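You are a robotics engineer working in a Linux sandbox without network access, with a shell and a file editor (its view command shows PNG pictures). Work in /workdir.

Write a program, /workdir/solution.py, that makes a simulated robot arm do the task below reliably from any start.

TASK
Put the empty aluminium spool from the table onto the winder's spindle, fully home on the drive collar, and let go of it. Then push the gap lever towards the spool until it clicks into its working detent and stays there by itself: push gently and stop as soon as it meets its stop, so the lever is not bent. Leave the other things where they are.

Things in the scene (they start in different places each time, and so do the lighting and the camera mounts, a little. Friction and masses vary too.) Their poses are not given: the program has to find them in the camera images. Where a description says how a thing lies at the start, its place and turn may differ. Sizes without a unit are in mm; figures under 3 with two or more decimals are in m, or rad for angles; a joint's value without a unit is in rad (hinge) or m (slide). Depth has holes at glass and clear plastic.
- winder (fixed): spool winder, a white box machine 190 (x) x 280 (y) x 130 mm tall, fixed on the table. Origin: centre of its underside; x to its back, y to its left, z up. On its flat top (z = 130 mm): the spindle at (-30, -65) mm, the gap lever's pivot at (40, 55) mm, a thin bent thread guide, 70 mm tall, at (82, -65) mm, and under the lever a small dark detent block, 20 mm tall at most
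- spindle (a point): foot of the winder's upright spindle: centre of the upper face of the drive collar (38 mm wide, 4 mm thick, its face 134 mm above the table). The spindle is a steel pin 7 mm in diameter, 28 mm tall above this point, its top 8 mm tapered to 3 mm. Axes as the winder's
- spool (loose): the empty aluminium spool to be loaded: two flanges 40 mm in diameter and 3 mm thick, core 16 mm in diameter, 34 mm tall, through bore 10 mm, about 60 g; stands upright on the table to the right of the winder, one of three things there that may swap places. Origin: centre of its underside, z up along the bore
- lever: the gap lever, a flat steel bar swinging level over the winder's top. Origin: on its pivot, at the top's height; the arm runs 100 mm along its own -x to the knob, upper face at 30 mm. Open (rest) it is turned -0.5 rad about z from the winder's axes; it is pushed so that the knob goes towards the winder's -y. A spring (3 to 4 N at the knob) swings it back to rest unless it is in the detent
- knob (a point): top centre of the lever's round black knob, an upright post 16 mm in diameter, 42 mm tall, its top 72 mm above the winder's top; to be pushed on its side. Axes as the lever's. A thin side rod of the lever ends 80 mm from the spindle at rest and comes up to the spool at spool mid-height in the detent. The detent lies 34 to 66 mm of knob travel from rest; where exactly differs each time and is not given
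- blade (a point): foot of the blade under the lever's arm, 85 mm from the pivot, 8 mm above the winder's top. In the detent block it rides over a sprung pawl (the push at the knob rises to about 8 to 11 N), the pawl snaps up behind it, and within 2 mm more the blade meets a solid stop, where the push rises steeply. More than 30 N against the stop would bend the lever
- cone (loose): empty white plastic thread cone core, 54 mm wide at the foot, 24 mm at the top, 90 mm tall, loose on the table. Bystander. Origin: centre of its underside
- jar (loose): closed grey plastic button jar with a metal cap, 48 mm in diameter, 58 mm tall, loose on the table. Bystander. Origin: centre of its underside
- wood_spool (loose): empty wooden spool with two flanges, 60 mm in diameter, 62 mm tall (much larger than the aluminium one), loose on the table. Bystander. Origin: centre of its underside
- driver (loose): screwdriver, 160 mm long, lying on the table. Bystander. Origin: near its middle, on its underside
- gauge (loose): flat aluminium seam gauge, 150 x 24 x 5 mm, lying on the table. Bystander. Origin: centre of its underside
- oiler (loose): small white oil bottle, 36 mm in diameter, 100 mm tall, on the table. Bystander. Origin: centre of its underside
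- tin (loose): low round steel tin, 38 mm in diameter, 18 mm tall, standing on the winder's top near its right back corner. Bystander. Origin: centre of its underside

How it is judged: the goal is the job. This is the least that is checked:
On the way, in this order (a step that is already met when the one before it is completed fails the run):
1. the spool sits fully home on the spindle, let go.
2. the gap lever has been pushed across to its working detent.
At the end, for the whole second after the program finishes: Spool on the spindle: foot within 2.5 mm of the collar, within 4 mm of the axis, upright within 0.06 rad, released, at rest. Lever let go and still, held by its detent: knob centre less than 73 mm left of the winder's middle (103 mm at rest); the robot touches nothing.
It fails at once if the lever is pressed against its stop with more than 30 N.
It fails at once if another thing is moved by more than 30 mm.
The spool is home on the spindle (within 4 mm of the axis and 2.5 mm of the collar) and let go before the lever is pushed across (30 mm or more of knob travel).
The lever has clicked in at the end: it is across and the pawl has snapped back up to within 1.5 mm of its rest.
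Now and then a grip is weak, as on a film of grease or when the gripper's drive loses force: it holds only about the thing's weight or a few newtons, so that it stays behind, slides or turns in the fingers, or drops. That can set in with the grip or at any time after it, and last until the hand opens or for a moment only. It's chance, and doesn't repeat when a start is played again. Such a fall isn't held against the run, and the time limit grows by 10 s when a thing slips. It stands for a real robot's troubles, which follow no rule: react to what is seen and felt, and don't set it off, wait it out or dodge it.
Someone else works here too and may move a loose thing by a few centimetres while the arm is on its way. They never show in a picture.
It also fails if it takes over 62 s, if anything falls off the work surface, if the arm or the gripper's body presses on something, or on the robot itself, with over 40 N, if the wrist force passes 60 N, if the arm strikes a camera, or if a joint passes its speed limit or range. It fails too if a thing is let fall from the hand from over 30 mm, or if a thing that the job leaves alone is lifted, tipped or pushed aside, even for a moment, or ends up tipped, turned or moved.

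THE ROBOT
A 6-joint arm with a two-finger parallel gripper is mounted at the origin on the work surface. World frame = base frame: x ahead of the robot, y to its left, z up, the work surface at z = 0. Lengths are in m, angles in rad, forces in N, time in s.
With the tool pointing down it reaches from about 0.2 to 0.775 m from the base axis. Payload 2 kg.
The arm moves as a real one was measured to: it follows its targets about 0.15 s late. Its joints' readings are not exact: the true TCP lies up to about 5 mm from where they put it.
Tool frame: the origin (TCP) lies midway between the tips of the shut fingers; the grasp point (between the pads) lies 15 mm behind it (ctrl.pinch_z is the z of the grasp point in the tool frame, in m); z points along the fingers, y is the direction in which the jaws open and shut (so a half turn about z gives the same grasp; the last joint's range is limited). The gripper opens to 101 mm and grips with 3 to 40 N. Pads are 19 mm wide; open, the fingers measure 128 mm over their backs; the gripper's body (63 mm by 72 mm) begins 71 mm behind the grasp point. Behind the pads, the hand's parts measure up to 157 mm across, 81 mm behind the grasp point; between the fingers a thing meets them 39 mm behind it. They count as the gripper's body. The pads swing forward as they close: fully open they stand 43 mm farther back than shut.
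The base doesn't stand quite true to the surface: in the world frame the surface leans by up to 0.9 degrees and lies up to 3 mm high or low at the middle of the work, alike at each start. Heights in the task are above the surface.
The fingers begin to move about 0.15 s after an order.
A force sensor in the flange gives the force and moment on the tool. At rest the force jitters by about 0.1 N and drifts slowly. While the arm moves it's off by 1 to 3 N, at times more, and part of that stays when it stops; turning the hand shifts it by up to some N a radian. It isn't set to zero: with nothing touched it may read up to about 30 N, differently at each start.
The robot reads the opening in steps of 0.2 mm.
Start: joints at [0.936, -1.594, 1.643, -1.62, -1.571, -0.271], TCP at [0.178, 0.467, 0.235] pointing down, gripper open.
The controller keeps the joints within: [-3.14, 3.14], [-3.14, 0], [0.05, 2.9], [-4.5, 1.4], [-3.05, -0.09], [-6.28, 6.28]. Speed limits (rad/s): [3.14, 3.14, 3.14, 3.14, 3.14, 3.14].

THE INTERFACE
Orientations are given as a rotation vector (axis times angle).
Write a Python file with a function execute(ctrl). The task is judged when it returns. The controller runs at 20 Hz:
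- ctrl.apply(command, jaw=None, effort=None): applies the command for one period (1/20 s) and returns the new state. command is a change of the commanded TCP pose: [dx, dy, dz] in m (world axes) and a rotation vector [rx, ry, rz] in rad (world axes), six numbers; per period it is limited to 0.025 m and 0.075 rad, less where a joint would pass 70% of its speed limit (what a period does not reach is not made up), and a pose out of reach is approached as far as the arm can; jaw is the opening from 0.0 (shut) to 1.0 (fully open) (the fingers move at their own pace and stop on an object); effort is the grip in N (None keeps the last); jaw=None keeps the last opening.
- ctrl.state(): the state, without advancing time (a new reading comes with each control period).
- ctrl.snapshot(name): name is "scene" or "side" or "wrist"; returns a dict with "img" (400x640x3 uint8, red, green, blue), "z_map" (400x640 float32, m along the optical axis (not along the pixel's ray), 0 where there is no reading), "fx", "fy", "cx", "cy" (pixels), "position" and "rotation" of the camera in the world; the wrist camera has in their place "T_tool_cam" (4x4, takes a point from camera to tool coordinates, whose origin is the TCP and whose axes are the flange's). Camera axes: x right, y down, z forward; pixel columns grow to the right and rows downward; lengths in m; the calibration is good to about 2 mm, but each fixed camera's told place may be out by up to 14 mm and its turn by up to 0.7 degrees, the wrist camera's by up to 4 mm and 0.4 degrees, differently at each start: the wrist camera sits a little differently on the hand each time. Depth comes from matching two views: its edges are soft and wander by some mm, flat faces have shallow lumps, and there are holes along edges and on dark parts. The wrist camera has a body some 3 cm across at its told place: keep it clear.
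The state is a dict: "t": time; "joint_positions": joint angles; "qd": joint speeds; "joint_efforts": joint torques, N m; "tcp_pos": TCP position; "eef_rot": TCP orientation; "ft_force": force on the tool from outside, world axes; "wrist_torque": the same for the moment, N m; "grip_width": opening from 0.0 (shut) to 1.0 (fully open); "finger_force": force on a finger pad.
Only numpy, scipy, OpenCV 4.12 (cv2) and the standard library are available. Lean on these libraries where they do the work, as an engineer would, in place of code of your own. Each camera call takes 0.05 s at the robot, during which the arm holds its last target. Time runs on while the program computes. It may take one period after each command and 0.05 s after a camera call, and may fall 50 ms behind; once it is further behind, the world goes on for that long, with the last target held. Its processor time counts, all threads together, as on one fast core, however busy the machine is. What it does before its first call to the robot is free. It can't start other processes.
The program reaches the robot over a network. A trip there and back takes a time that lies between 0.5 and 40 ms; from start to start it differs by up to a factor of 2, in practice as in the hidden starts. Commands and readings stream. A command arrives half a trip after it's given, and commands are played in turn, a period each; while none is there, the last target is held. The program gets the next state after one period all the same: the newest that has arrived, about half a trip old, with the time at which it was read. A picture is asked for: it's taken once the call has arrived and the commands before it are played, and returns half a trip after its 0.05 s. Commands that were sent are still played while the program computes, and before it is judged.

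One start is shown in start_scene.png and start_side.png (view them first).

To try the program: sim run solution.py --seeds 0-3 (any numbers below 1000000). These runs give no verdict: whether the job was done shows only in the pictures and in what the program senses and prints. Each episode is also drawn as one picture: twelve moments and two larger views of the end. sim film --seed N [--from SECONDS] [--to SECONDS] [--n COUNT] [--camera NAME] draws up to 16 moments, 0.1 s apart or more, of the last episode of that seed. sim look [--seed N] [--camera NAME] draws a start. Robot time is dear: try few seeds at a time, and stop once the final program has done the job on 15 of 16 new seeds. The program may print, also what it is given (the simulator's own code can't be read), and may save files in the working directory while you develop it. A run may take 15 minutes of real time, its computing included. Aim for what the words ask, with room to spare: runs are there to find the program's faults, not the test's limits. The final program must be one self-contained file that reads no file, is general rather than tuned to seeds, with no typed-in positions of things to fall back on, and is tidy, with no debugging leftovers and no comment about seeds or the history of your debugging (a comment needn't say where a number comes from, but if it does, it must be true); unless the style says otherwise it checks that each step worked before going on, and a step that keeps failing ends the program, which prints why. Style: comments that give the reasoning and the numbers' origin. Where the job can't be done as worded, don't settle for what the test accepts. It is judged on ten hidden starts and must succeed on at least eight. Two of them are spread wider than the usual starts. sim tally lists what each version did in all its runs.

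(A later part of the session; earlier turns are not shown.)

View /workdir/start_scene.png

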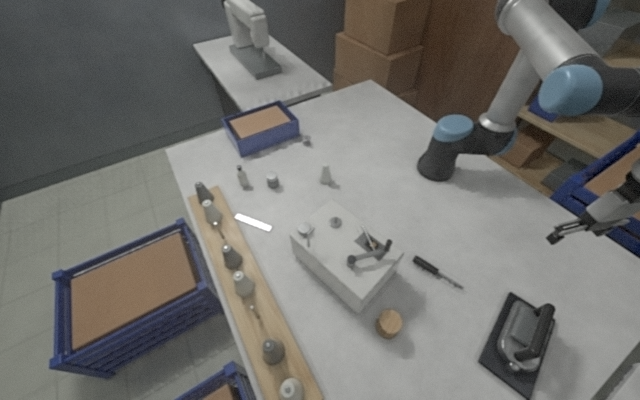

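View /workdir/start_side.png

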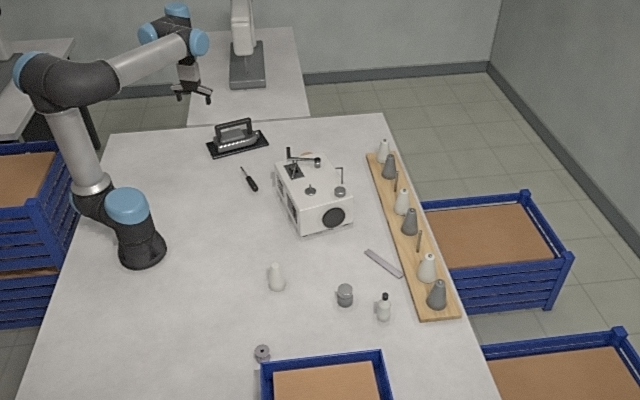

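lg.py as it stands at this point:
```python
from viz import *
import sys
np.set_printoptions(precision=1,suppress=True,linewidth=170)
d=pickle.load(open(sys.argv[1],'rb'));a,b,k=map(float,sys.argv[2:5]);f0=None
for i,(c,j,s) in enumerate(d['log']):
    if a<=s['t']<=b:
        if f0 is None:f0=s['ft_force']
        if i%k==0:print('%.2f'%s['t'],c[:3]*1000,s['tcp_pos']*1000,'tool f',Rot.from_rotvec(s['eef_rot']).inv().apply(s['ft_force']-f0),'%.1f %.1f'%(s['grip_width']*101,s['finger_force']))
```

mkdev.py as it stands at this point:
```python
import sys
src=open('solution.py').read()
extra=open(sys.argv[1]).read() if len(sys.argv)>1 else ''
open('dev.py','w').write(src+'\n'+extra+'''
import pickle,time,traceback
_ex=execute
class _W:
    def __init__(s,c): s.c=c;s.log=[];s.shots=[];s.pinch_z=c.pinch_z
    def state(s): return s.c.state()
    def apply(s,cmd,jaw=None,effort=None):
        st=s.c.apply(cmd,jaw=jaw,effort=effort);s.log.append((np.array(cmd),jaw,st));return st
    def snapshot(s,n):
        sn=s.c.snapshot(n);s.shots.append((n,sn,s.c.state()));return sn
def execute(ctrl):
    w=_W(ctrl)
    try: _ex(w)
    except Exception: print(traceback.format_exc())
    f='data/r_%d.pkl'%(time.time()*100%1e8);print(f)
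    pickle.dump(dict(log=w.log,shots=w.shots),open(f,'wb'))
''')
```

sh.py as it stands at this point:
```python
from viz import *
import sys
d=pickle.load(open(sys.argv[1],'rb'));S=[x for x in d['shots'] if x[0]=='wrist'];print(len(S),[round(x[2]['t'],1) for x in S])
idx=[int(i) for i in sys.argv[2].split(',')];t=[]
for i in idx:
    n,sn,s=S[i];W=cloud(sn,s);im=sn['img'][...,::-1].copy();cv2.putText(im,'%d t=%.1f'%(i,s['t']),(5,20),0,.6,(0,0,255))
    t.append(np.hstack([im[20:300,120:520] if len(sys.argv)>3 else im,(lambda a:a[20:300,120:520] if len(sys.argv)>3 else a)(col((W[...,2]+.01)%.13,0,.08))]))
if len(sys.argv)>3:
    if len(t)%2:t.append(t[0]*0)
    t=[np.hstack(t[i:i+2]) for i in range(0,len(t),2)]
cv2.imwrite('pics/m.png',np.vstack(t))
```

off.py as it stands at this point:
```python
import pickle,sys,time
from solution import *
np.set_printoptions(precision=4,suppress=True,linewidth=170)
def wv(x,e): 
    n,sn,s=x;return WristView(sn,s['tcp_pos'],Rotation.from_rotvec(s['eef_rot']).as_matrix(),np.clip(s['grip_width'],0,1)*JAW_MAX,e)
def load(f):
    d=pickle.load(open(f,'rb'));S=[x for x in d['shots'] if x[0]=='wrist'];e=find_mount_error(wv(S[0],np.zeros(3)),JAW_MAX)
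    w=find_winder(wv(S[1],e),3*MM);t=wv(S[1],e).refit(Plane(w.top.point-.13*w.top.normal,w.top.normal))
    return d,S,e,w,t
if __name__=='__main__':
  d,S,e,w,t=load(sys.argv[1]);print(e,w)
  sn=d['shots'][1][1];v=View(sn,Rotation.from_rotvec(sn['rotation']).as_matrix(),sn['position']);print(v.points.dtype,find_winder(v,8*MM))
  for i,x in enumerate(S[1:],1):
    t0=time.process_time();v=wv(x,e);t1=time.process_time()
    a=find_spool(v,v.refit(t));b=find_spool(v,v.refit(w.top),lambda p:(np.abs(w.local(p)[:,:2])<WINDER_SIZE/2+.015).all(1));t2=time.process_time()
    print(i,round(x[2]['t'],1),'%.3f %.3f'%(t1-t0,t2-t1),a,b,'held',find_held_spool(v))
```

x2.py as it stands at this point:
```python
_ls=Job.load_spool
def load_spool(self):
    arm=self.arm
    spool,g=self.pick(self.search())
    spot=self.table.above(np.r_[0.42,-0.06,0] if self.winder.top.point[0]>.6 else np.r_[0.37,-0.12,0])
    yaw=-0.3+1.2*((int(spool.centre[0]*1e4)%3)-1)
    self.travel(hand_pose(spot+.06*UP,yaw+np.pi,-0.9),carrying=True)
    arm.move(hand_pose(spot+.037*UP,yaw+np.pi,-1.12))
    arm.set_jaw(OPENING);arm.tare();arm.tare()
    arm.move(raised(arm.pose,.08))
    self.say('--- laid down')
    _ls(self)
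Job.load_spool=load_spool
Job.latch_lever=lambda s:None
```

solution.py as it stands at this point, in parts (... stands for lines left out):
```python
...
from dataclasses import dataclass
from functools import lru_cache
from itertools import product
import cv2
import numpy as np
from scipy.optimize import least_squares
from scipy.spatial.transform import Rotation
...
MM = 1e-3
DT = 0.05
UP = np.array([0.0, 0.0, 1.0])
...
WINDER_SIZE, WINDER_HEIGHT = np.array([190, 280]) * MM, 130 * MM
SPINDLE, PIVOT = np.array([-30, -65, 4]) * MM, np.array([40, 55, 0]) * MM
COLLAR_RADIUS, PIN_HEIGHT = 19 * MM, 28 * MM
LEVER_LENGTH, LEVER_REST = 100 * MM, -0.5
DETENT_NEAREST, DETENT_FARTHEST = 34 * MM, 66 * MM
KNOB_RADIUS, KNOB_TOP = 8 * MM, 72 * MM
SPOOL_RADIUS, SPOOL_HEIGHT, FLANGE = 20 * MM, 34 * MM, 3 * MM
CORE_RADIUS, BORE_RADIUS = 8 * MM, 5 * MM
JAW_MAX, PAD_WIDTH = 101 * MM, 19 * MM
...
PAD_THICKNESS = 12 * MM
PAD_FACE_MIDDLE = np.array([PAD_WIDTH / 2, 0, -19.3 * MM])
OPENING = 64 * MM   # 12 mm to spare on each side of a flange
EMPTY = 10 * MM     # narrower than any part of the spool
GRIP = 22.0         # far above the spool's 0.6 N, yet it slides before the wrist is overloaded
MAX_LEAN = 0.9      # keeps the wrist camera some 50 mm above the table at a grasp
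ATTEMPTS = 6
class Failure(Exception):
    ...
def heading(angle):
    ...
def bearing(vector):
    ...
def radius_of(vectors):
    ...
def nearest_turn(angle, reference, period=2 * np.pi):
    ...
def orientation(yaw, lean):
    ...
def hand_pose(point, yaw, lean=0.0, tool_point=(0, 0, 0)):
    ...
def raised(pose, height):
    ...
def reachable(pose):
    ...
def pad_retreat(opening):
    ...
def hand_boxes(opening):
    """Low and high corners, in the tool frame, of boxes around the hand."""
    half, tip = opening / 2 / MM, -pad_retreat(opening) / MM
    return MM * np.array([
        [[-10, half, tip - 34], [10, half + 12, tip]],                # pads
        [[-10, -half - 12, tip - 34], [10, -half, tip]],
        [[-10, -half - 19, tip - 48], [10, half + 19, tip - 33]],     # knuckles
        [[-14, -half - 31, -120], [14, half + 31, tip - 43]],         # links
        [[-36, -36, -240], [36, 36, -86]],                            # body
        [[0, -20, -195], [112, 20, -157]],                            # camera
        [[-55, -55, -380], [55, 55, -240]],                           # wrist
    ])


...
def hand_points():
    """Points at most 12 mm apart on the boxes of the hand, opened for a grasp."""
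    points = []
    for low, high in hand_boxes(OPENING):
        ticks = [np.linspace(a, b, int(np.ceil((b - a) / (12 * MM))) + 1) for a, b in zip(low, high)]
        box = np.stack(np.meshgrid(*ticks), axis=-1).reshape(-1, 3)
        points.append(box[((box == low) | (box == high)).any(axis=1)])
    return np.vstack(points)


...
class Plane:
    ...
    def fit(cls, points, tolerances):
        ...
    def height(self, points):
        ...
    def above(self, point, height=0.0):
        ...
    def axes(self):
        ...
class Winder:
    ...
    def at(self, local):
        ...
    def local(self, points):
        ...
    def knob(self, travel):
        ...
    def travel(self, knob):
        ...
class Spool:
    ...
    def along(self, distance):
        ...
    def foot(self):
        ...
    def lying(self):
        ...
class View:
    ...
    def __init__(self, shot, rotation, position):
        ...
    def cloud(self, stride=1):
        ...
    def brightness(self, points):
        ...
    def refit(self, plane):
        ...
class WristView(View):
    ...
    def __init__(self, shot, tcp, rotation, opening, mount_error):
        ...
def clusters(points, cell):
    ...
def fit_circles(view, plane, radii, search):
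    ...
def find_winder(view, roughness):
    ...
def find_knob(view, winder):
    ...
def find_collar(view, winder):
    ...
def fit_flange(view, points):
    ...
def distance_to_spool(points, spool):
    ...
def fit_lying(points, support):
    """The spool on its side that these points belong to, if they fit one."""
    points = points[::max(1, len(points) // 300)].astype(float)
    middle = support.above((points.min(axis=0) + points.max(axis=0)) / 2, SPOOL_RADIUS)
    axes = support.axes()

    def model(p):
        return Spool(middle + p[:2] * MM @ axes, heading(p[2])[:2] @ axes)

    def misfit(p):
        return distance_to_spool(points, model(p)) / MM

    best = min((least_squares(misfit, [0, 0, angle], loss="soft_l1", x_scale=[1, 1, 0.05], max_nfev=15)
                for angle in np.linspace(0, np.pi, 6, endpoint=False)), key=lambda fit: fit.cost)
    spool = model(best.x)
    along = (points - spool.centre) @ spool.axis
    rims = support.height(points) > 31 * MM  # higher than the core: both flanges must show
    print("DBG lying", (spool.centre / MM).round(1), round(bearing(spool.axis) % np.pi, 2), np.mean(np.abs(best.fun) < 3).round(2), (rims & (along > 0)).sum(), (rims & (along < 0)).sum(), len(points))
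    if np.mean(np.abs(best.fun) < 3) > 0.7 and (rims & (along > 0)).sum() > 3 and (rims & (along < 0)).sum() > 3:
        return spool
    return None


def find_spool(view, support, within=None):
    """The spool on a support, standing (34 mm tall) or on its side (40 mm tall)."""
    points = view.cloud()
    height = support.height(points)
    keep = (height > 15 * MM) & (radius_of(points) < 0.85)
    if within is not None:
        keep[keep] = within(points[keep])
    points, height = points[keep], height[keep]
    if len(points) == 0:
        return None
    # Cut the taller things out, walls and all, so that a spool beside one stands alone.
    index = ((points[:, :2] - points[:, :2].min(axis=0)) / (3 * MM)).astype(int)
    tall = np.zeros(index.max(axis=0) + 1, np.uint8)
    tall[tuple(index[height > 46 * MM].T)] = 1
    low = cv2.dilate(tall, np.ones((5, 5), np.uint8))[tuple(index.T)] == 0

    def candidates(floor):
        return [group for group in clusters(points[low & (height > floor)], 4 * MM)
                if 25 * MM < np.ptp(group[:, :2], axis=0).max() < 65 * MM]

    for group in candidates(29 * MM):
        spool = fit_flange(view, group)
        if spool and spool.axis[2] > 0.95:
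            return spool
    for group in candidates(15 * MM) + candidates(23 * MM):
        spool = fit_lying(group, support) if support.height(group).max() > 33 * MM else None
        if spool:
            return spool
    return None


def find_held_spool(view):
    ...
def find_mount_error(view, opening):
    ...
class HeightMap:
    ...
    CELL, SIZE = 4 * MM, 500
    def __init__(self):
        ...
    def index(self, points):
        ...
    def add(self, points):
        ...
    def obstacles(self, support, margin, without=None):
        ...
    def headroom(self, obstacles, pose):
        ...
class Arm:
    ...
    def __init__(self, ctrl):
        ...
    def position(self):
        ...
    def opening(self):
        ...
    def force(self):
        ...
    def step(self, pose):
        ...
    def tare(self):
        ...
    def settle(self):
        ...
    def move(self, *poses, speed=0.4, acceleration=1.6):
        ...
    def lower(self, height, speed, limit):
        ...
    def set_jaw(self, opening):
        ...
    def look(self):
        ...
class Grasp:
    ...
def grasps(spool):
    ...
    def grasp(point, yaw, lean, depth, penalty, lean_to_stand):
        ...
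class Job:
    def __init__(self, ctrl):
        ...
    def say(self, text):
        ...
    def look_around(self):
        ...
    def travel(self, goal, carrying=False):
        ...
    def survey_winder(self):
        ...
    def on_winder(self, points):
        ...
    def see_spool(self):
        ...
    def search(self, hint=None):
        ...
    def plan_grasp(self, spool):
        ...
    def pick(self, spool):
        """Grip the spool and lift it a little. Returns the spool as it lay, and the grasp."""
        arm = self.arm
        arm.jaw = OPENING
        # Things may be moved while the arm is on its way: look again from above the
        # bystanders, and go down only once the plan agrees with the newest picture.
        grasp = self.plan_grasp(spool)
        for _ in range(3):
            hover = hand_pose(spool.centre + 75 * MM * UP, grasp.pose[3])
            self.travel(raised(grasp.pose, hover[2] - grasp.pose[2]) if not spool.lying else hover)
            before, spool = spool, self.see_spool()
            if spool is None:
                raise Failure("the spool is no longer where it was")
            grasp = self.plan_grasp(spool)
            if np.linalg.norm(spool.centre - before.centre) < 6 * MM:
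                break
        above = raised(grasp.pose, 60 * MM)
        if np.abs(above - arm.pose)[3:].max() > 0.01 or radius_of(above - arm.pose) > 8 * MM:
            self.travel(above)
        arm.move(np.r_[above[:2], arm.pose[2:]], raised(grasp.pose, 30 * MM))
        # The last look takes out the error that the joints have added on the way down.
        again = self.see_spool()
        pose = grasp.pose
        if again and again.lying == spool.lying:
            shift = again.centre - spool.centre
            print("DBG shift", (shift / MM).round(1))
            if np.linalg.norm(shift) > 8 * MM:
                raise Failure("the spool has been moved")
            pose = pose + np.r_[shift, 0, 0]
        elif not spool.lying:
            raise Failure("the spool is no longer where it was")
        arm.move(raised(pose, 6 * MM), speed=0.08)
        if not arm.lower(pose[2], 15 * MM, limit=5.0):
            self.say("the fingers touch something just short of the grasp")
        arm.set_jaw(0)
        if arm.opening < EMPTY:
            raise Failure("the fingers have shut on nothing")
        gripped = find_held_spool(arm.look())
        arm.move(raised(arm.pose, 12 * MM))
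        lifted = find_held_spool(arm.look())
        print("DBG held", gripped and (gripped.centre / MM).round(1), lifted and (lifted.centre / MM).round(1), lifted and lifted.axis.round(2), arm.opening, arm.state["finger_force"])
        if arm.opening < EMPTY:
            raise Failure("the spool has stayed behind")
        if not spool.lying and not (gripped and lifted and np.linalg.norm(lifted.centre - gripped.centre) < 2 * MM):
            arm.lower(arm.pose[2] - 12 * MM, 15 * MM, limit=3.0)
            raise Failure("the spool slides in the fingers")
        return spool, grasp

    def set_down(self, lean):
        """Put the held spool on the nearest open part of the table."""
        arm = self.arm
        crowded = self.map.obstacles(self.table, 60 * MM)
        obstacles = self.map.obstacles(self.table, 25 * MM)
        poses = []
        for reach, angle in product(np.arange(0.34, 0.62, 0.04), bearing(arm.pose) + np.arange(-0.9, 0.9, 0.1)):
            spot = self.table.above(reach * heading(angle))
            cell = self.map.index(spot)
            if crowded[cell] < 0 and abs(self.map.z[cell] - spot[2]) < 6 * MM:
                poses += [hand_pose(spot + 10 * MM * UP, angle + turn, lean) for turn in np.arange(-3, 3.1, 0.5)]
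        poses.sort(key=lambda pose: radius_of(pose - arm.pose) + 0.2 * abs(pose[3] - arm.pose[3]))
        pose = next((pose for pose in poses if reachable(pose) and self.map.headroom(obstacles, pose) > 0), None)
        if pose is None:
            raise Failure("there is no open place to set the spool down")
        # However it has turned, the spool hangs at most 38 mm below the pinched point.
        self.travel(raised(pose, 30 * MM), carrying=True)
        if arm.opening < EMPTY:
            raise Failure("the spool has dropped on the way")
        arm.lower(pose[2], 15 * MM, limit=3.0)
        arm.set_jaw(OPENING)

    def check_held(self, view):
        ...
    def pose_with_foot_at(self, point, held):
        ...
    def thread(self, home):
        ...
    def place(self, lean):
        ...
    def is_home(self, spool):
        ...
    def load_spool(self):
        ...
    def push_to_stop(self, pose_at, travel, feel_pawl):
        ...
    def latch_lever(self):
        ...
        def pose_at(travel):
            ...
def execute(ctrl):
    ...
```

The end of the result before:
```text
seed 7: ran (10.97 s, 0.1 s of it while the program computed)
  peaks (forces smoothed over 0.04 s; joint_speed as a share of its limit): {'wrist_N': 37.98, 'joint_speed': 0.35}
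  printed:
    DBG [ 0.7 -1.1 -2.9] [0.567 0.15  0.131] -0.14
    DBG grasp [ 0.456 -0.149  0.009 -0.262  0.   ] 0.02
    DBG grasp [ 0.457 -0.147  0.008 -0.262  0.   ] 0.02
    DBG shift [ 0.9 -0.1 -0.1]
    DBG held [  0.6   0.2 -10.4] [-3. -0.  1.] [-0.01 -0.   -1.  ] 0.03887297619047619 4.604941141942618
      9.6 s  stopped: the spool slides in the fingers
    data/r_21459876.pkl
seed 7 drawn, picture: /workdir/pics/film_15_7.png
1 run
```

```bash
cd /workdir; python3 lg.py data/r_21459876.pkl 7 9.8 1; python3 lg.py data/r_21453766.pkl 8.5 11 2
```

```text
7.03 [0. 0. 0.] [ 458.3 -147.4   13.9] tool f [0. 0. 0.] 64.0 0.0
7.08 [0. 0. 0.] [ 458.3 -147.4   13.8] tool f [ 0.3 -0.   0.2] 64.0 0.0
7.12 [0. 0. 0.] [ 458.4 -147.4   13.7] tool f [0.3 0.1 0.1] 64.0 0.0
7.17 [ 0.   0.  -0.8] [ 458.4 -147.4   13.7] tool f [ 0.2 -0.2  0. ] 64.0 0.0
7.22 [ 0.   0.  -0.8] [ 458.4 -147.4   13.6] tool f [0.  0.1 0. ] 64.0 0.0
7.28 [ 0.   0.  -0.8] [ 458.4 -147.4   13.4] tool f [ 0.4 -0.1 -0.1] 64.0 0.0
7.33 [ 0.   0.  -0.8] [ 458.4 -147.5   12.9] tool f [-0.1 -0.5  0.2] 64.0 0.0
7.38 [ 0.   0.  -0.8] [ 458.4 -147.5   12.3] tool f [-0.2 -0.2 -0.1] 64.0 0.0
7.42 [ 0.   0.  -0.8] [ 458.4 -147.4   11.6] tool f [ 0.1 -0.1 -0. ] 64.0 0.0
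7.47 [ 0.   0.  -0.8] [ 458.4 -147.4   10.9] tool f [ 0.1 -0.6  0.3] 64.0 0.0
7.53 [ 0.   0.  -0.7] [ 458.4 -147.4   10.2] tool f [-0.1 -0.4  0. ] 64.0 0.0
7.58 [0. 0. 0.] [ 458.4 -147.4    9.4] tool f [-0.  -0.2  0.1] 64.0 0.0
7.62 [0. 0. 0.] [ 458.4 -147.4    8.7] tool f [ 0.5 -0.4  0.3] 64.0 0.0
7.67 [0. 0. 0.] [ 458.3 -147.4    8.2] tool f [ 0.7 -0.5  0.1] 64.0 0.0
7.72 [0. 0. 0.] [ 458.4 -147.4    8. ] tool f [-0.  -0.4  0.6] 62.0 0.0
7.78 [0. 0. 0.] [ 458.4 -147.4    7.8] tool f [ 0.1 -0.1  0.1] 55.7 0.0
7.83 [0. 0. 0.] [ 458.4 -147.4    7.7] tool f [ 0.2 -0.7  0.5] 49.5 0.0
7.88 [0. 0. 0.] [ 458.4 -147.4    7.7] tool f [ 0.3 -0.2 -0. ] 43.1 0.0
7.92 [0. 0. 0.] [ 458.5 -147.5    7.9] tool f [-2.8 -1.3 -7.3] 39.8 18.9
7.97 [0. 0. 0.] [ 458.5 -147.5    7.9] tool f [-2.3 -1.1 -5.9] 39.8 19.2
8.03 [0. 0. 0.] [ 458.5 -147.5    7.9] tool f [-2.  -1.  -6.1] 39.8 19.2
8.16 [0.  0.  1.7] [ 458.4 -147.5    7.7] tool f [-0.4 -0.3  0. ] 40.5 5.7
8.21 [0.  0.  3.8] [ 458.3 -147.4    7.8] tool f [-0.4  0.   0.8] 40.5 4.9
8.26 [0. 0. 4.] [ 458.2 -147.4    8.4] tool f [-0.1  0.3  1.3] 40.5 4.2
8.31 [0.  0.  2.4] [ 458.2 -147.4   10.2] tool f [-0.2  1.3  1.7] 38.7 13.4
8.36 [0.  0.  0.1] [ 458.2 -147.4   12.8] tool f [ 0.8 -0.2  1.8] 38.9 5.1
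8.41 [0. 0. 0.] [ 458.4 -147.4   15.5] tool f [-0.7 -0.9  0.9] 38.9 4.6
8.46 [0. 0. 0.] [ 458.5 -147.5   17.4] tool f [ 0.4 -0.3  1. ] 38.9 4.3
8.51 [0. 0. 0.] [ 458.5 -147.5   18.4] tool f [-0.1 -0.2  0.7] 38.9 4.1
8.56 [0. 0. 0.] [ 458.4 -147.5   19. ] tool f [ 0.5 -0.1  1. ] 38.9 4.3
8.61 [0. 0. 0.] [ 458.4 -147.4   19.3] tool f [0.3 0.4 1.3] 38.9 4.6
8.74 [0. 0. 0.] [ 458.4 -147.4   19.6] tool f [ 0.3 -0.   1.5] 38.9 4.6
8.79 [0. 0. 0.] [ 458.4 -147.4   19.6] tool f [ 0.1 -0.2  1. ] 38.9 4.6
8.84 [0. 0. 0.] [ 458.4 -147.4   19.6] tool f [0.2 0.2 1.2] 38.9 4.6
8.89 [ 0.   0.  -0.8] [ 458.4 -147.4   19.6] tool f [0.2 0.  1.5] 38.9 4.6
8.94 [ 0.   0.  -0.8] [ 458.4 -147.4   19.6] tool f [-0.  -0.   0.4] 38.9 4.7
8.99 [ 0.   0.  -0.8] [ 458.4 -147.4   19.4] tool f [ 0.1 -0.4  0.3] 38.9 4.7
9.04 [ 0.   0.  -0.8] [ 458.4 -147.4   18.9] tool f [-0.1 -0.5 -0.2] 38.9 4.8
9.09 [ 0.   0.  -0.8] [ 458.4 -147.4   18.3] tool f [-0.  -0.7  0.4] 38.9 4.9
9.14 [ 0.   0.  -0.8] [ 458.4 -147.4   17.7] tool f [ 0.4 -0.7  0.1] 38.9 5.1
9.19 [ 0.   0.  -0.8] [ 458.4 -147.4   16.9] tool f [ 0.1 -0.9  0.1] 38.9 5.2
9.24 [ 0.   0.  -0.8] [ 458.4 -147.4   16.2] tool f [ 0.1 -0.2 -0.2] 38.9 4.8
9.29 [ 0.   0.  -0.8] [ 458.4 -147.4   15.5] tool f [-0.1 -0.2  0.4] 38.9 4.7
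9.34 [ 0.   0.  -0.8] [ 458.4 -147.4   14.7] tool f [ 0.1 -0.2  0.2] 38.9 4.7
9.39 [ 0.   0.  -0.8] [ 458.4 -147.4   14. ] tool f [-0.4 -0.4  0.1] 38.9 4.7
9.44 [ 0.   0.  -0.8] [ 458.4 -147.4   13.2] tool f [-0.3  0.3 -0. ] 38.9 4.6
9.49 [ 0.   0.  -0.8] [ 458.4 -147.4   12.5] tool f [ 0.1 -0.4 -0.6] 38.9 4.7
9.54 [ 0.   0.  -0.8] [ 458.4 -147.4   11.7] tool f [-0.3 -0.5 -0.2] 38.9 4.6
9.59 [ 0.   0.  -0.8] [ 458.4 -147.4   11. ] tool f [-0.3 -0.9 -0.1] 38.9 4.7
9.64 [ 0.   0.  -0.7] [ 458.4 -147.5   10.2] tool f [-0.  -0.8 -0.7] 38.9 4.7
8.59 [0. 0. 0.] [ 533.3 -273.2   12.7] tool f [-0.6 -0.7 -0.1] 64.0 0.0
8.69 [0. 0. 0.] [ 533.3 -273.2   11.4] tool f [ 0.1 -0.9  0.2] 64.0 0.0
8.79 [0. 0. 0.] [ 533.3 -273.2   10.9] tool f [ 0.1 -0.7  0. ] 57.9 0.0
8.89 [0. 0. 0.] [ 533.3 -273.2   10.7] tool f [ 0.3 -0.9  0.1] 45.1 0.0
8.99 [0. 0. 0.] [ 533.4 -273.3   11. ] tool f [-0.4 -1.4 -3.8] 39.8 20.3
9.18 [0.  0.  1.7] [ 533.3 -273.2   10.8] tool f [ 0.1 -1.  -0.1] 39.1 3.7
9.28 [0. 0. 4.] [ 533.3 -273.1   11.1] tool f [ 0.3 -0.8  1.1] 39.1 2.3
9.38 [0.  0.  0.1] [ 533.2 -273.1   14.9] tool f [ 0.  -0.7  0.8] 39.1 2.0
9.48 [0. 0. 0.] [ 533.4 -273.2   19.9] tool f [ 0.7 -0.5  0.1] 39.1 2.1
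9.58 [0. 0. 0.] [ 533.4 -273.2   22. ] tool f [ 0.2 -0.3  0.6] 39.1 2.2
9.78 [0. 0. 0.] [ 533.3 -273.2   22.6] tool f [-0.1 -0.1  0.8] 39.1 2.2
9.88 [0. 0. 0.] [ 533.3 -273.2   22.7] tool f [ 0.2 -0.2  0.7] 39.1 2.2
9.98 [ 0.   0.  -0.8] [ 533.3 -273.2   22.7] tool f [-0.  -0.6  0.5] 39.1 2.2
10.08 [ 0.   0.  -0.8] [ 533.4 -273.2   22.2] tool f [-0.1 -0.4  0.4] 39.1 2.3
10.18 [ 0.   0.  -0.8] [ 533.4 -273.2   20.9] tool f [ 0.2 -1.   0.1] 39.1 2.4
10.28 [ 0.   0.  -0.8] [ 533.4 -273.2   19.5] tool f [ 0.  -0.5 -0.1] 39.1 2.2
10.38 [ 0.   0.  -0.8] [ 533.3 -273.2   18. ] tool f [ 0.4 -0.9  0.1] 39.1 2.2
10.48 [ 0.   0.  -0.8] [ 533.3 -273.2   16.5] tool f [ 0.2 -0.7 -0. ] 39.1 2.2
10.58 [ 0.   0.  -0.8] [ 533.3 -273.2   15. ] tool f [ 0.1 -0.5 -0.1] 39.1 2.2
10.68 [ 0.   0.  -0.8] [ 533.3 -273.2   13.5] tool f [ 0.4 -0.5 -0.2] 39.1 2.2
10.78 [0. 0. 0.] [ 533.3 -273.2   12. ] tool f [ 0.4 -0.3  0.3] 39.1 2.2
10.88 [0. 0. 0.] [ 533.3 -273.2   11.1] tool f [ 0.  -0.5  0.1] 39.2 0.0
10.98 [0. 0. 0.] [ 533.3 -273.2   10.8] tool f [ 0.5 -0.5  0.2] 51.5 0.0
```

```bash
cd /workdir; python3 - <<'E'
s=open('solution.py').read()
a=s.index('        gripped = find_held_spool');b=s.index('    def set_down')
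s=s[:a]+'''        self.lift(upright=not spool.lying)
        return spool, grasp

    def lift(self, upright):
        """Lift the spool a little and check that it has come along in a firm grip."""
        arm, height = self.arm, 12 * MM
        gripped = find_held_spool(arm.look()) if upright else None
        arm.move(raised(arm.pose, height))
        lifted = find_held_spool(arm.look()) if upright else None
        print("DBG held", gripped and (gripped.centre / MM).round(1), lifted and (lifted.centre / MM).round(1), lifted and lifted.axis.round(2), arm.opening, arm.state["finger_force"])
        if arm.opening < EMPTY:
            raise Failure("the spool has stayed behind")
        slid = np.linalg.norm(lifted.centre - gripped.centre) if gripped and lifted else 0.0
        if slid > 2 * MM or arm.state["finger_force"] < GRIP / 2 or (upright and not lifted):
            arm.lower(arm.pose[2] - height + slid + 1 * MM, 12 * MM, limit=3.0)
            raise Failure("the grip does not hold the spool firmly")

'''+s[b:]
open('solution.py','w').write(s)
E
cat > x2.py <<'E'
_pl=Job.place
def place(self,lean):
    Job.place=_pl
    arm=self.arm
    spot=self.table.above(np.r_[0.42,-0.06,0] if self.winder.top.point[0]>.6 else np.r_[0.37,-0.10,0])
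    yaw=-0.3+0.8*((int(arm.pose[0]*1e3)%3)-1)
    self.travel(hand_pose(spot+.06*UP,yaw+np.pi,-0.9),carrying=True)
    arm.move(hand_pose(spot+.034*UP,yaw+np.pi,-1.15))
    arm.set_jaw(OPENING);arm.tare();arm.tare()
    self.say('--- laid down')
    raise Failure('test')
Job.place=place
Job.latch_lever=lambda s:None
E
python3 mkdev.py x2.py; sim run dev.py --seeds 7 | tee out.txt
```

```text
seed 7: stopped at 14.74 s: the arm or the gripper's body pressed on something with over 40 N (arm wrist2 on winder_c5) (14.74 s, 0.11 s of it while the program computed)
  peaks (forces smoothed over 0.04 s; joint_speed as a share of its limit): {'wrist_N': 9.02, 'joint_speed': 0.47}
  printed:
    DBG [ 0.7 -1.1 -2.9] [0.567 0.15  0.131] -0.14
    DBG grasp [ 0.456 -0.149  0.009 -0.262  0.   ] 0.02
    DBG grasp [ 0.457 -0.148  0.008 -0.262  0.   ] 0.02
    DBG shift [ 0.8 -0.1 -0.1]
    DBG held [  0.7   0.4 -10.3] [  0.6   0.2 -10.2] [-0.01 -0.01 -1.  ] 0.03978979166666667 20.82419687161064
seed 7 drawn, picture: /workdir/pics/film_16_7.png
1 run
```

```bash
cd /workdir; python3 - <<'E'
s=open('solution.py').read()
s=s.replace('''        [[-55, -55, -380], [55, 55, -240]],                           # wrist
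''','''        [[-50, -50, -275], [50, 50, -240]],                           # flange
        [[-130, -130, -400], [130, 130, -275]],                       # wrist joints, whichever way they lie
''')
s=s.replace('''"""Points at most 12 mm apart on the boxes of the hand, opened for a grasp."""
    points = []
    for low, high in hand_boxes(OPENING):
        ticks = [np.linspace(a, b, int(np.ceil((b - a) / (12 * MM))) + 1) for a, b in zip(low, high)]''','''"""Points on the boxes of the hand, opened for a grasp; sparser on the big ones."""
    points = []
    for low, high in hand_boxes(OPENING):
        ticks = [np.linspace(a, b, min(int(np.ceil((b - a) / (12 * MM))) + 1, 12)) for a, b in zip(low, high)]''')
open('solution.py','w').write(s)
E
cat > x2.py <<'E'
_pl=Job.place
def place(self,lean):
    Job.place=_pl
    self.set_down(-1.1)
    self.say('--- laid down')
    raise Failure('test')
Job.place=place
Job.latch_lever=lambda s:None
E
python3 mkdev.py x2.py; sim run dev.py --seeds 7 | tee out.txt
```

```text
seed 7: ran (48.53 s, 0.75 s of it while the program computed)
  peaks (forces smoothed over 0.04 s; joint_speed as a share of its limit): {'wrist_N': 26.97, 'joint_speed': 0.69}
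  printed:
    DBG [ 0.7 -1.1 -2.9] [0.567 0.15  0.131] -0.14
    DBG grasp [ 0.456 -0.149  0.009 -0.262  0.   ] 0.02
    DBG grasp [ 0.457 -0.148  0.008 -0.262  0.   ] 0.02
    DBG shift [ 1.   0.  -0.1]
    DBG held [  0.7  -0.2 -10.4] [  0.7  -0.  -10.3] [-0.01 -0.01 -1.  ] 0.03978979166666667 20.823205950727584
     14.7 s  --- laid down
     14.7 s  test
    DBG lying [ 381.  -237.9   19.5] 0.52 1.0 52 46 358
    DBG home [-162.3 -335.6 -116. ] [ 0.869  0.494 -0.002]
    DBG grasp [ 0.377 -0.24   0.009  0.517 -0.8  ] 0.02
    DBG lying [ 379.1 -238.2   21.4] 0.53 1.0 48 37 350
    DBG grasp [ 0.375 -0.241  0.011  0.526 -0.8  ] 0.02
    DBG lying [ 380.3 -237.2   19.2] 0.5 1.0 44 41 324
    DBG shift [ 1.1  1.  -2.2]
    DBG held None None None 0.039423065476190476 20.626997176150326
     21.9 s  the spool lies on its side: standing it up
    DBG home [-274.5 -372.8 -134.2] [0.   0.01 1.  ]
    DBG grasp [ 0.254 -0.283  0.008  0.524  0.   ] 0.02
    DBG grasp [ 0.253 -0.283  0.006  0.524  0.   ] 0.02
    DBG shift [ 0.3 -0.  -0.3]
    DBG held [  0.3   0.3 -10.3] [-0.5  0.2  0.9] [ 0.01 -0.   -1.  ] 0.03887297619047619 4.938980036868088
     32.5 s  the grip does not hold the spool firmly
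    DBG home [-276.2 -373.1 -135.7] [-0.012  0.019  1.   ]
    DBG grasp [ 0.252 -0.283  0.006  0.524  0.   ] 0.02
    DBG grasp [ 0.252 -0.283  0.006  0.524  0.   ] 0.02
    DBG shift [ 0.5 -0.1 -0.4]
    DBG held [  0.4   0.2 -10.4] [  0.4   0.1 -10.4] [ 0.   -0.01 -1.  ] 0.03850625 20.668364202138036
    DBG held [  0.5   0.2 -10.3] [ 0.01 -0.01 -1.  ] 20.63143991836114
    DBG collar [-0.2  0.7 -0. ] 0.84
    DBG held [  0.6   0.2 -10.3] [ 0.   -0.01 -1.  ] 20.63946095004212
    DBG held [  0.2   0.3 -10.3] [ 0.   -0.01 -1.  ] 21.633007831696887
    DBG gap -0.1 [ 0.   0.  -0.8  0.   0. ]
    DBG home [-1.3  0.4 -0.8] [-0.01   0.018  1.   ]
     47.1 s  the spool is home on the spindle
    data/r_21471421.pkl
seed 7 drawn, picture: /workdir/pics/film_17_7.png
1 run
```

```bash
cd /workdir; sim film --seed 7 --from 14 --to 30 --n 16 --camera side; python3 sh.py data/r_21471421.pkl 7,8,9,10,11,12 c; python3 lg.py data/r_21471421.pkl 19.5 27.5 3
```

View /workdir/pics/m.png

```text
picture: /workdir/pics/part_0_7.png
24 [0.1, 2.4, 4.0, 5.3, 6.3, 8.2, 8.8, 15.6, 17.4, 19.5, 27.6, 29.0, 30.0, 31.8, 32.4, 33.8, 34.5, 35.4, 37.3, 37.9, 41.1, 42.1, 45.8, 47.1]
19.68 [ 0.1  0.1 -2. ] [ 375.1 -240.6   41. ] tool f [ 0.4 -0.5  0.3] 64.0 0.0
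19.82 [ 0.2  0.2 -3.9] [ 375.3 -240.6   37.9] tool f [ 0.3 -0.4 -0.2] 64.0 0.0
19.98 [ 0.1  0.1 -2.9] [ 375.6 -240.2   28.8] tool f [0.2 0.3 0. ] 64.0 0.0
20.12 [0. 0. 0.] [ 376.  -239.7   19.2] tool f [-0.1 -0.1 -0.1] 64.0 0.0
20.27 [0. 0. 0.] [ 376.2 -239.5   15.5] tool f [ 0.2 -0.   0.6] 64.0 0.0
20.43 [0. 0. 0.] [ 376.2 -239.6   14.9] tool f [0.3 0.3 0.5] 64.0 0.0
20.57 [ 0.   0.  -0.8] [ 376.2 -239.6   14.8] tool f [0.4 0.6 0. ] 64.0 0.0
20.73 [ 0.   0.  -0.8] [ 376.2 -239.6   13.5] tool f [ 0.3  0.1 -0.1] 64.0 0.0
20.88 [ 0.   0.  -0.8] [ 376.2 -239.6   11.4] tool f [ 0.4  0.1 -0.2] 64.0 0.0
21.02 [0. 0. 0.] [ 376.2 -239.6    9.4] tool f [ 0.3  0.  -0.1] 64.0 0.0
21.18 [0. 0. 0.] [ 376.2 -239.6    8.9] tool f [ 0.2  0.3 -0.2] 49.5 0.0
21.32 [0. 0. 0.] [ 376.4 -239.7    9.1] tool f [ 3.8 -1.5 -5.6] 39.4 19.5
21.48 [0.  0.  3.8] [ 376.4 -239.6    9.2] tool f [ 1.6 -0.1 -2. ] 39.4 20.1
21.62 [0.  0.  0.1] [ 376.2 -239.5   14. ] tool f [-1.1 -0.1  1.5] 39.4 20.6
21.77 [0. 0. 0.] [ 376.2 -239.7   19.6] tool f [-0.6  0.4  0.8] 39.4 20.6
21.93 [0.  0.  1.4] [ 376.2 -239.6   20.6] tool f [-0.5  0.5  1.2] 39.4 20.6
22.07 [0.  0.  7.2] [ 376.2 -239.4   23.3] tool f [-0.9 -0.1  1.4] 39.4 20.6
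22.23 [0.  0.  8.3] [ 376.2 -239.5   38. ] tool f [-0.7 -0.6  1.2] 39.4 20.6
22.38 [-0.6 -0.2  4.7] [ 376.2 -239.8   60.6] tool f [-0.5  0.5  0.2] 39.4 20.6
22.52 [-2.2 -0.9  0. ] [ 375.2 -240.3   78.7] tool f [-0.4  0.5  0.1] 39.4 20.6
22.68 [-3.6 -1.4  0. ] [ 370.5 -241.7   84.2] tool f [-0.1  0.5  1. ] 39.4 20.6
22.82 [-4.6 -1.8  0. ] [ 361.6 -244.5   84.6] tool f [0.7 0.1 0.5] 39.4 20.6
22.98 [-5.2 -2.   0. ] [ 349.2 -248.7   84.2] tool f [0.5 0.5 1.3] 39.4 20.7
23.12 [-5.5 -2.1  0. ] [ 334.3 -254.    83.8] tool f [1.7 0.1 1.7] 39.4 20.7
23.27 [-5.5 -2.1  0. ] [ 317.9 -260.1   83.5] tool f [3.1 0.6 1.5] 39.4 20.7
23.43 [-5.2 -2.   0. ] [ 301.1 -266.6   83.5] tool f [4.1 0.6 1.5] 39.4 20.7
23.57 [-4.6 -1.8  0. ] [ 285.  -273.    83.6] tool f [4.8 0.5 0.5] 39.4 20.7
23.73 [-3.6 -1.4  0. ] [ 270.5 -278.9   84. ] tool f [5.5 0.3 0.6] 39.4 20.7
23.88 [-2.3 -0.9  0. ] [ 258.8 -283.8   84.5] tool f [6.8 0.4 0.3] 39.4 20.7
24.02 [-0.6 -0.2 -3.3] [ 250.7 -287.3   84.8] tool f [6.3 0.2 0.8] 39.4 20.7
24.18 [ 0.   0.  -6.8] [ 247.  -289.2   80.3] tool f [ 6.1  0.8 -1. ] 39.4 20.7
24.32 [ 0.   0.  -4.5] [ 246.3 -289.7   64.9] tool f [ 6.4  0.3 -0.2] 39.4 20.7
24.48 [0. 0. 0.] [ 245.9 -289.6   49.2] tool f [6.7 0.7 0.9] 39.4 20.7
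24.62 [0. 0. 0.] [ 245.8 -289.6   44. ] tool f [ 6.4  0.1 -0. ] 39.4 20.7
24.77 [0. 0. 0.] [ 245.9 -289.6   43.2] tool f [ 6.4 -0.3 -0.1] 39.4 20.7
24.93 [ 0.   0.  -0.8] [ 245.9 -289.7   43. ] tool f [ 6.2  0.7 -0.2] 39.4 20.7
25.07 [ 0.   0.  -0.8] [ 245.9 -289.7   41.7] tool f [6.  0.2 0.3] 39.4 20.7
25.23 [ 0.   0.  -0.8] [ 245.9 -289.7   39.6] tool f [ 6.5  0.2 -0.4] 39.4 20.7
25.38 [ 0.   0.  -0.8] [ 245.9 -289.7   37.4] tool f [ 6.1  0.5 -0.7] 39.4 20.7
25.52 [ 0.   0.  -0.8] [ 245.9 -289.7   35.1] tool f [ 6.   0.3 -0.6] 39.4 20.7
25.68 [ 0.   0.  -0.8] [ 245.9 -289.7   32.9] tool f [ 6.1  0.2 -0.4] 39.4 20.7
25.82 [ 0.   0.  -0.8] [ 245.9 -289.7   30.6] tool f [6.5 0.2 0.2] 39.4 20.7
25.98 [ 0.   0.  -0.8] [ 245.9 -289.7   28.4] tool f [ 6.9 -0.1  0. ] 39.4 20.7
26.12 [ 0.   0.  -0.8] [ 245.9 -289.7   26.1] tool f [6.4 0.5 0.6] 39.4 20.7
26.27 [ 0.   0.  -0.8] [ 245.9 -289.7   23.9] tool f [ 6.5 -0.1  0.4] 39.4 20.7
26.43 [0. 0. 0.] [ 246.  -290.3   23. ] tool f [ -8.8  -9.  -24.6] 39.4 22.7
26.57 [0. 0. 0.] [ 246.  -289.9   23.2] tool f [ 7.3 -0.  -0.8] 41.4 0.0
26.73 [0. 0. 0.] [ 245.9 -289.7   23.3] tool f [ 6.3  0.3 -0.9] 60.3 0.0
26.88 [0. 0. 5.] [ 245.9 -289.7   23.4] tool f [ 6.5  0.5 -0.4] 64.0 0.0
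27.02 [0. 0. 9.] [ 245.7 -289.6   30.8] tool f [7.1 0.6 0.6] 64.0 0.0
27.18 [0.  0.  5.2] [ 246.  -289.8   52. ] tool f [6.2 0.3 0.4] 64.0 0.0
27.32 [0. 0. 0.] [ 246.2 -290.    71.6] tool f [ 5.7  0.  -0.8] 64.0 0.0
27.48 [0. 0. 0.] [ 246.  -289.8   77.4] tool f [6.5 0.2 0.2] 64.0 0.0
```

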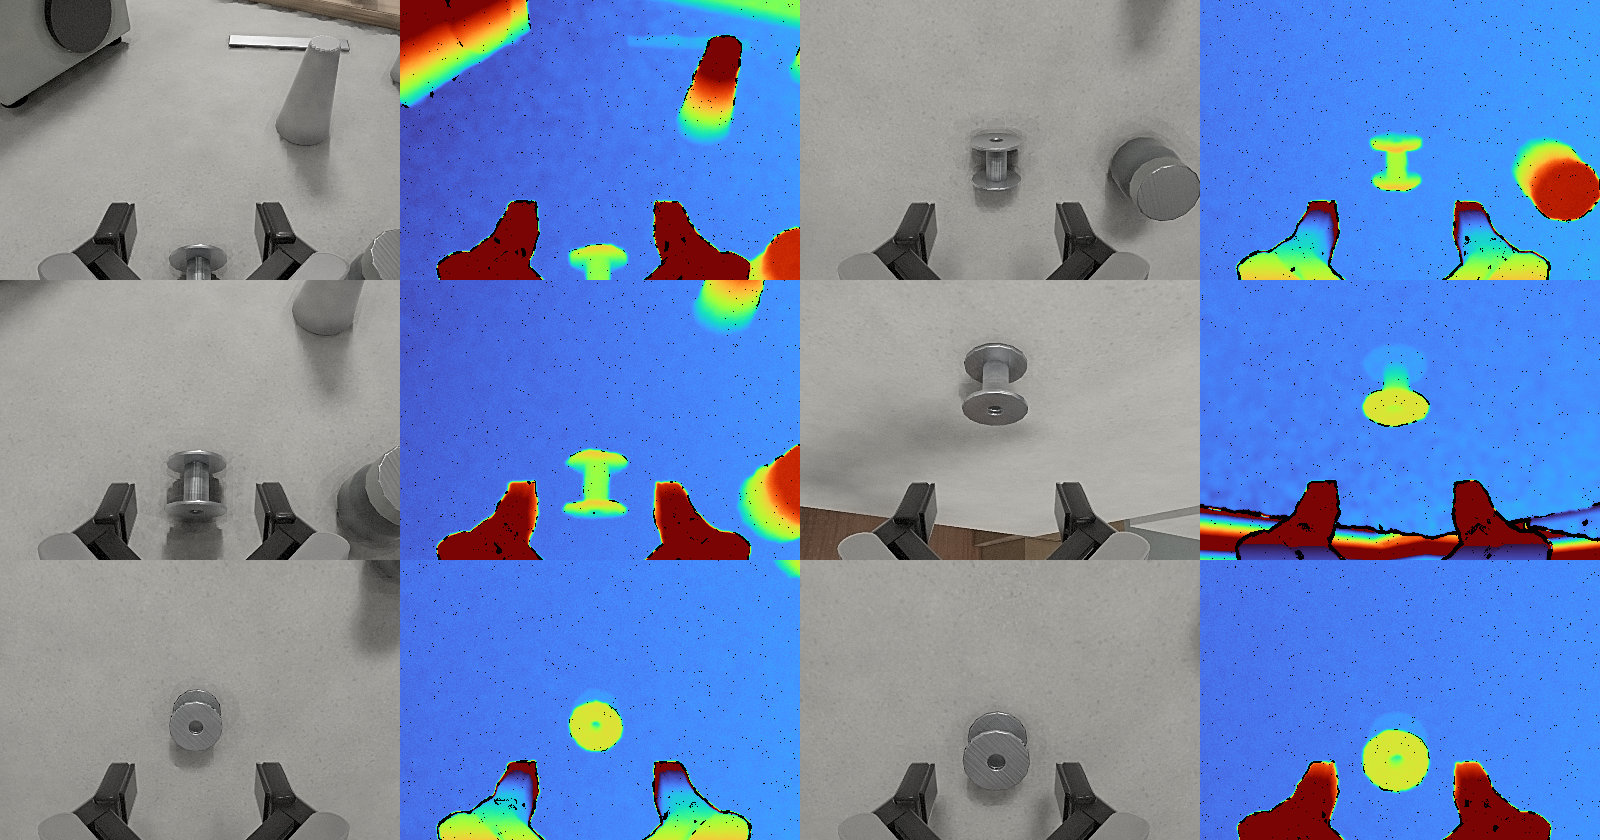

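```bash
cd /workdir; python3 - <<'E'
s=open('solution.py').read()
a=s.index('    along = (points - spool.centre) @ spool.axis');b=s.index('def find_spool')
s=s[:a]+'''    # The points must lie on the model, and show both flanges: wider and higher than the core.
    along = (points - spool.centre) @ spool.axis
    across = (points - spool.centre) @ np.cross(spool.axis, support.normal)
    for end in (1, -1):
        flange = (end * along > 11 * MM) & (np.abs(best.fun) < 3)
        if (flange.mean() < 0.1 or np.ptp(across[flange]) < 24 * MM
                or np.percentile(support.height(points[flange]), 90) < 30 * MM):
            return None
    print("DBG lying", (spool.centre / MM).round(1), round(bearing(spool.axis) % np.pi, 2), np.mean(np.abs(best.fun) < 3).round(2), len(points))
    return spool if np.mean(np.abs(best.fun) < 3) > 0.85 else None


'''+s[b:]
s=s.replace("arm.lower(pose[2], 15 * MM, limit=3.0)\n        arm.set_jaw(OPENING)","arm.lower(pose[2], 9 * MM, limit=3.0)\n        arm.set_jaw(OPENING)")
open('solution.py','w').write(s)
E
cat > fp.py <<'E'
from off import *
import glob
for f in sorted(glob.glob('data/r_*')):
  try:d,S,e,w,t=load(f)
  except Exception: continue
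  print(f);r=''
  for i,x in enumerate(S[1:],1):
    if x[2]['finger_force']>.5: r+='h';continue
    v=wv(x,e)
    a=find_spool(v,v.refit(t)) or find_spool(v,v.refit(w.top),lambda p:(np.abs(w.local(p)[:,:2])<WINDER_SIZE/2+.015).all(1))
    r+='-' if a is None else 'L' if a.lying else 'U'
  print(r)
E
OMP_NUM_THREADS=1 python3 fp.py; python3 mkdev.py; sim run dev.py --seeds 8,10-14 | tee out.txt | grep -v "DBG \(held\|grasp\|shift\)"
```

```text
data/r_21412119.pkl
UUUhhhhhUUU
data/r_21419117.pkl
UUUhhhhhhUUUUU
data/r_21452249.pkl
UUUUhhhhhUUU
data/r_21452419.pkl
UUUUhhhhhUUU
data/r_21452450.pkl
UUUUUhhhhhUUU
data/r_21453766.pkl
UUUUUhhUUUhhhhhUUU
data/r_21459876.pkl
UUUUhh
data/r_21471421.pkl
DBG lying [ 379.1 -238.2   21.4] 0.53 1.0 350
DBG lying [ 380.3 -237.2   19.2] 0.5 1.0 324
UUUUhh-LLUUUhhUUUhhhhhU
seed 8: ran (32.32 s, 0.28 s of it while the program computed)
  peaks (forces smoothed over 0.04 s; joint_speed as a share of its limit): {'wrist_N': 10.84, 'joint_speed': 0.25}; upsets: ['spool was moved 16 mm at 4.9 s']
  printed:
    DBG [-0.4 -1.4 -2.2] [0.544 0.157 0.131] 0.15
    DBG collar [-2.   1.7 -0. ] 0.79
    DBG gap 0.1 [ 0.   0.  -0.6  0.   0. ]
    DBG home [-2.   1.9 -0.8] [-0.017  0.008  1.   ]
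     18.9 s  the spool is home on the spindle
    DBG knob 54.0 51.0 [1.7 2.2 0.7]
     31.0 s  the lever stays in its detent, 51 mm from rest
    data/r_21477872.pkl
seed 10: ran (32.0 s, 0.22 s of it while the program computed)
  peaks (forces smoothed over 0.04 s; joint_speed as a share of its limit): {'wrist_N': 13.73, 'joint_speed': 0.26}
  printed:
    DBG [-1.9 -2.5 -0.3] [0.595 0.08  0.133] -0.16
    DBG collar [-3.   1.7 -0. ] 0.88
    DBG gap -0.4 [ 0.   0.  -1.2  0.   0. ]
    DBG home [-3.4  1.7 -0.7] [-0.015  0.009  1.   ]
     18.1 s  the spool is home on the spindle
    DBG knob 62.1 60.1 [ 2.1  1.7 -0.3]
     30.7 s  the lever stays in its detent, 60 mm from rest
    data/r_21478282.pkl
seed 11: ran (29.22 s, 0.23 s of it while the program computed)
  peaks (forces smoothed over 0.04 s; joint_speed as a share of its limit): {'wrist_N': 12.59, 'joint_speed': 0.27}
  printed:
    DBG [-3.2  1.1 -0.3] [0.527 0.108 0.13 ] -0.23
    DBG collar [-1.   2.2 -0. ] 0.83
    DBG gap 0.4 [ 0.   0.  -0.4  0.   0. ]
    DBG home [-1.5  1.8 -0.4] [-0.005  0.014  1.   ]
     17.1 s  the spool is home on the spindle
    DBG knob 38.2 37.0 [3.1 1.1 1.4]
     27.9 s  the lever stays in its detent, 37 mm from rest
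    data/r_21477939.pkl
seed 12: ran (32.35 s, 0.21 s of it while the program computed)
  peaks (forces smoothed over 0.04 s; joint_speed as a share of its limit): {'wrist_N': 14.34, 'joint_speed': 0.26}
  printed:
    DBG [ 2.2  0.  -4. ] [0.538 0.154 0.13 ] -0.16
    DBG collar [-1.5  1.7 -0. ] 0.85
    DBG gap 0.0 [ 0.  0. -1.  0.  0.]
    DBG home [-1.9  1.9 -0.5] [-0.01   0.004  1.   ]
     17.7 s  the spool is home on the spindle
    DBG knob 59.4 56.8 [ 2.   1.2 -0. ]
     31.0 s  the lever stays in its detent, 57 mm from rest
    data/r_21478364.pkl
seed 13: ran (30.47 s, 0.19 s of it while the program computed)
  peaks (forces smoothed over 0.04 s; joint_speed as a share of its limit): {'wrist_N': 11.15, 'joint_speed': 0.33}; upsets: ['spool was moved 32 mm at 4.4 s']
  printed:
    DBG [ 0.7  2.2 -3.4] [0.588 0.144 0.131] -0.12
    DBG collar [-2.2  2.  -0.1] 0.87
    DBG gap -0.2 [ 0.  0. -1.  0.  0.]
    DBG home [-2.4  1.7 -0.7] [-0.014  0.014  1.   ]
     18.4 s  the spool is home on the spindle
    DBG knob 38.5 36.1 [1.2 1.4 0.9]
     29.1 s  the lever stays in its detent, 36 mm from rest
    data/r_21481116.pkl
seed 14: ran (30.67 s, 0.21 s of it while the program computed)
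  peaks (forces smoothed over 0.04 s; joint_speed as a share of its limit): {'wrist_N': 14.14, 'joint_speed': 0.28}
  printed:
    DBG [-1.   1.2 -2.5] [0.523 0.083 0.131] 0.01
    DBG collar [-2.  1. -0.] 0.83
    DBG gap 0.0 [ 0.   0.  -0.8  0.   0. ]
    DBG home [-2.2  1.2 -0.2] [-0.021  0.014  1.   ]
     18.0 s  the spool is home on the spindle
    DBG knob 45.5 42.3 [ 2.8  1.6 -0. ]
     29.3 s  the lever stays in its detent, 42 mm from rest
    data/r_21481265.pkl
seed 8 drawn, picture: /workdir/pics/film_23_8.png
seed 10 drawn, picture: /workdir/pics/film_23_10.png
seed 11 drawn, picture: /workdir/pics/film_23_11.png
seed 12 drawn, picture: /workdir/pics/film_23_12.png
seed 13 drawn, picture: /workdir/pics/film_23_13.png
seed 14 drawn, picture: /workdir/pics/film_23_14.png
6 run
```

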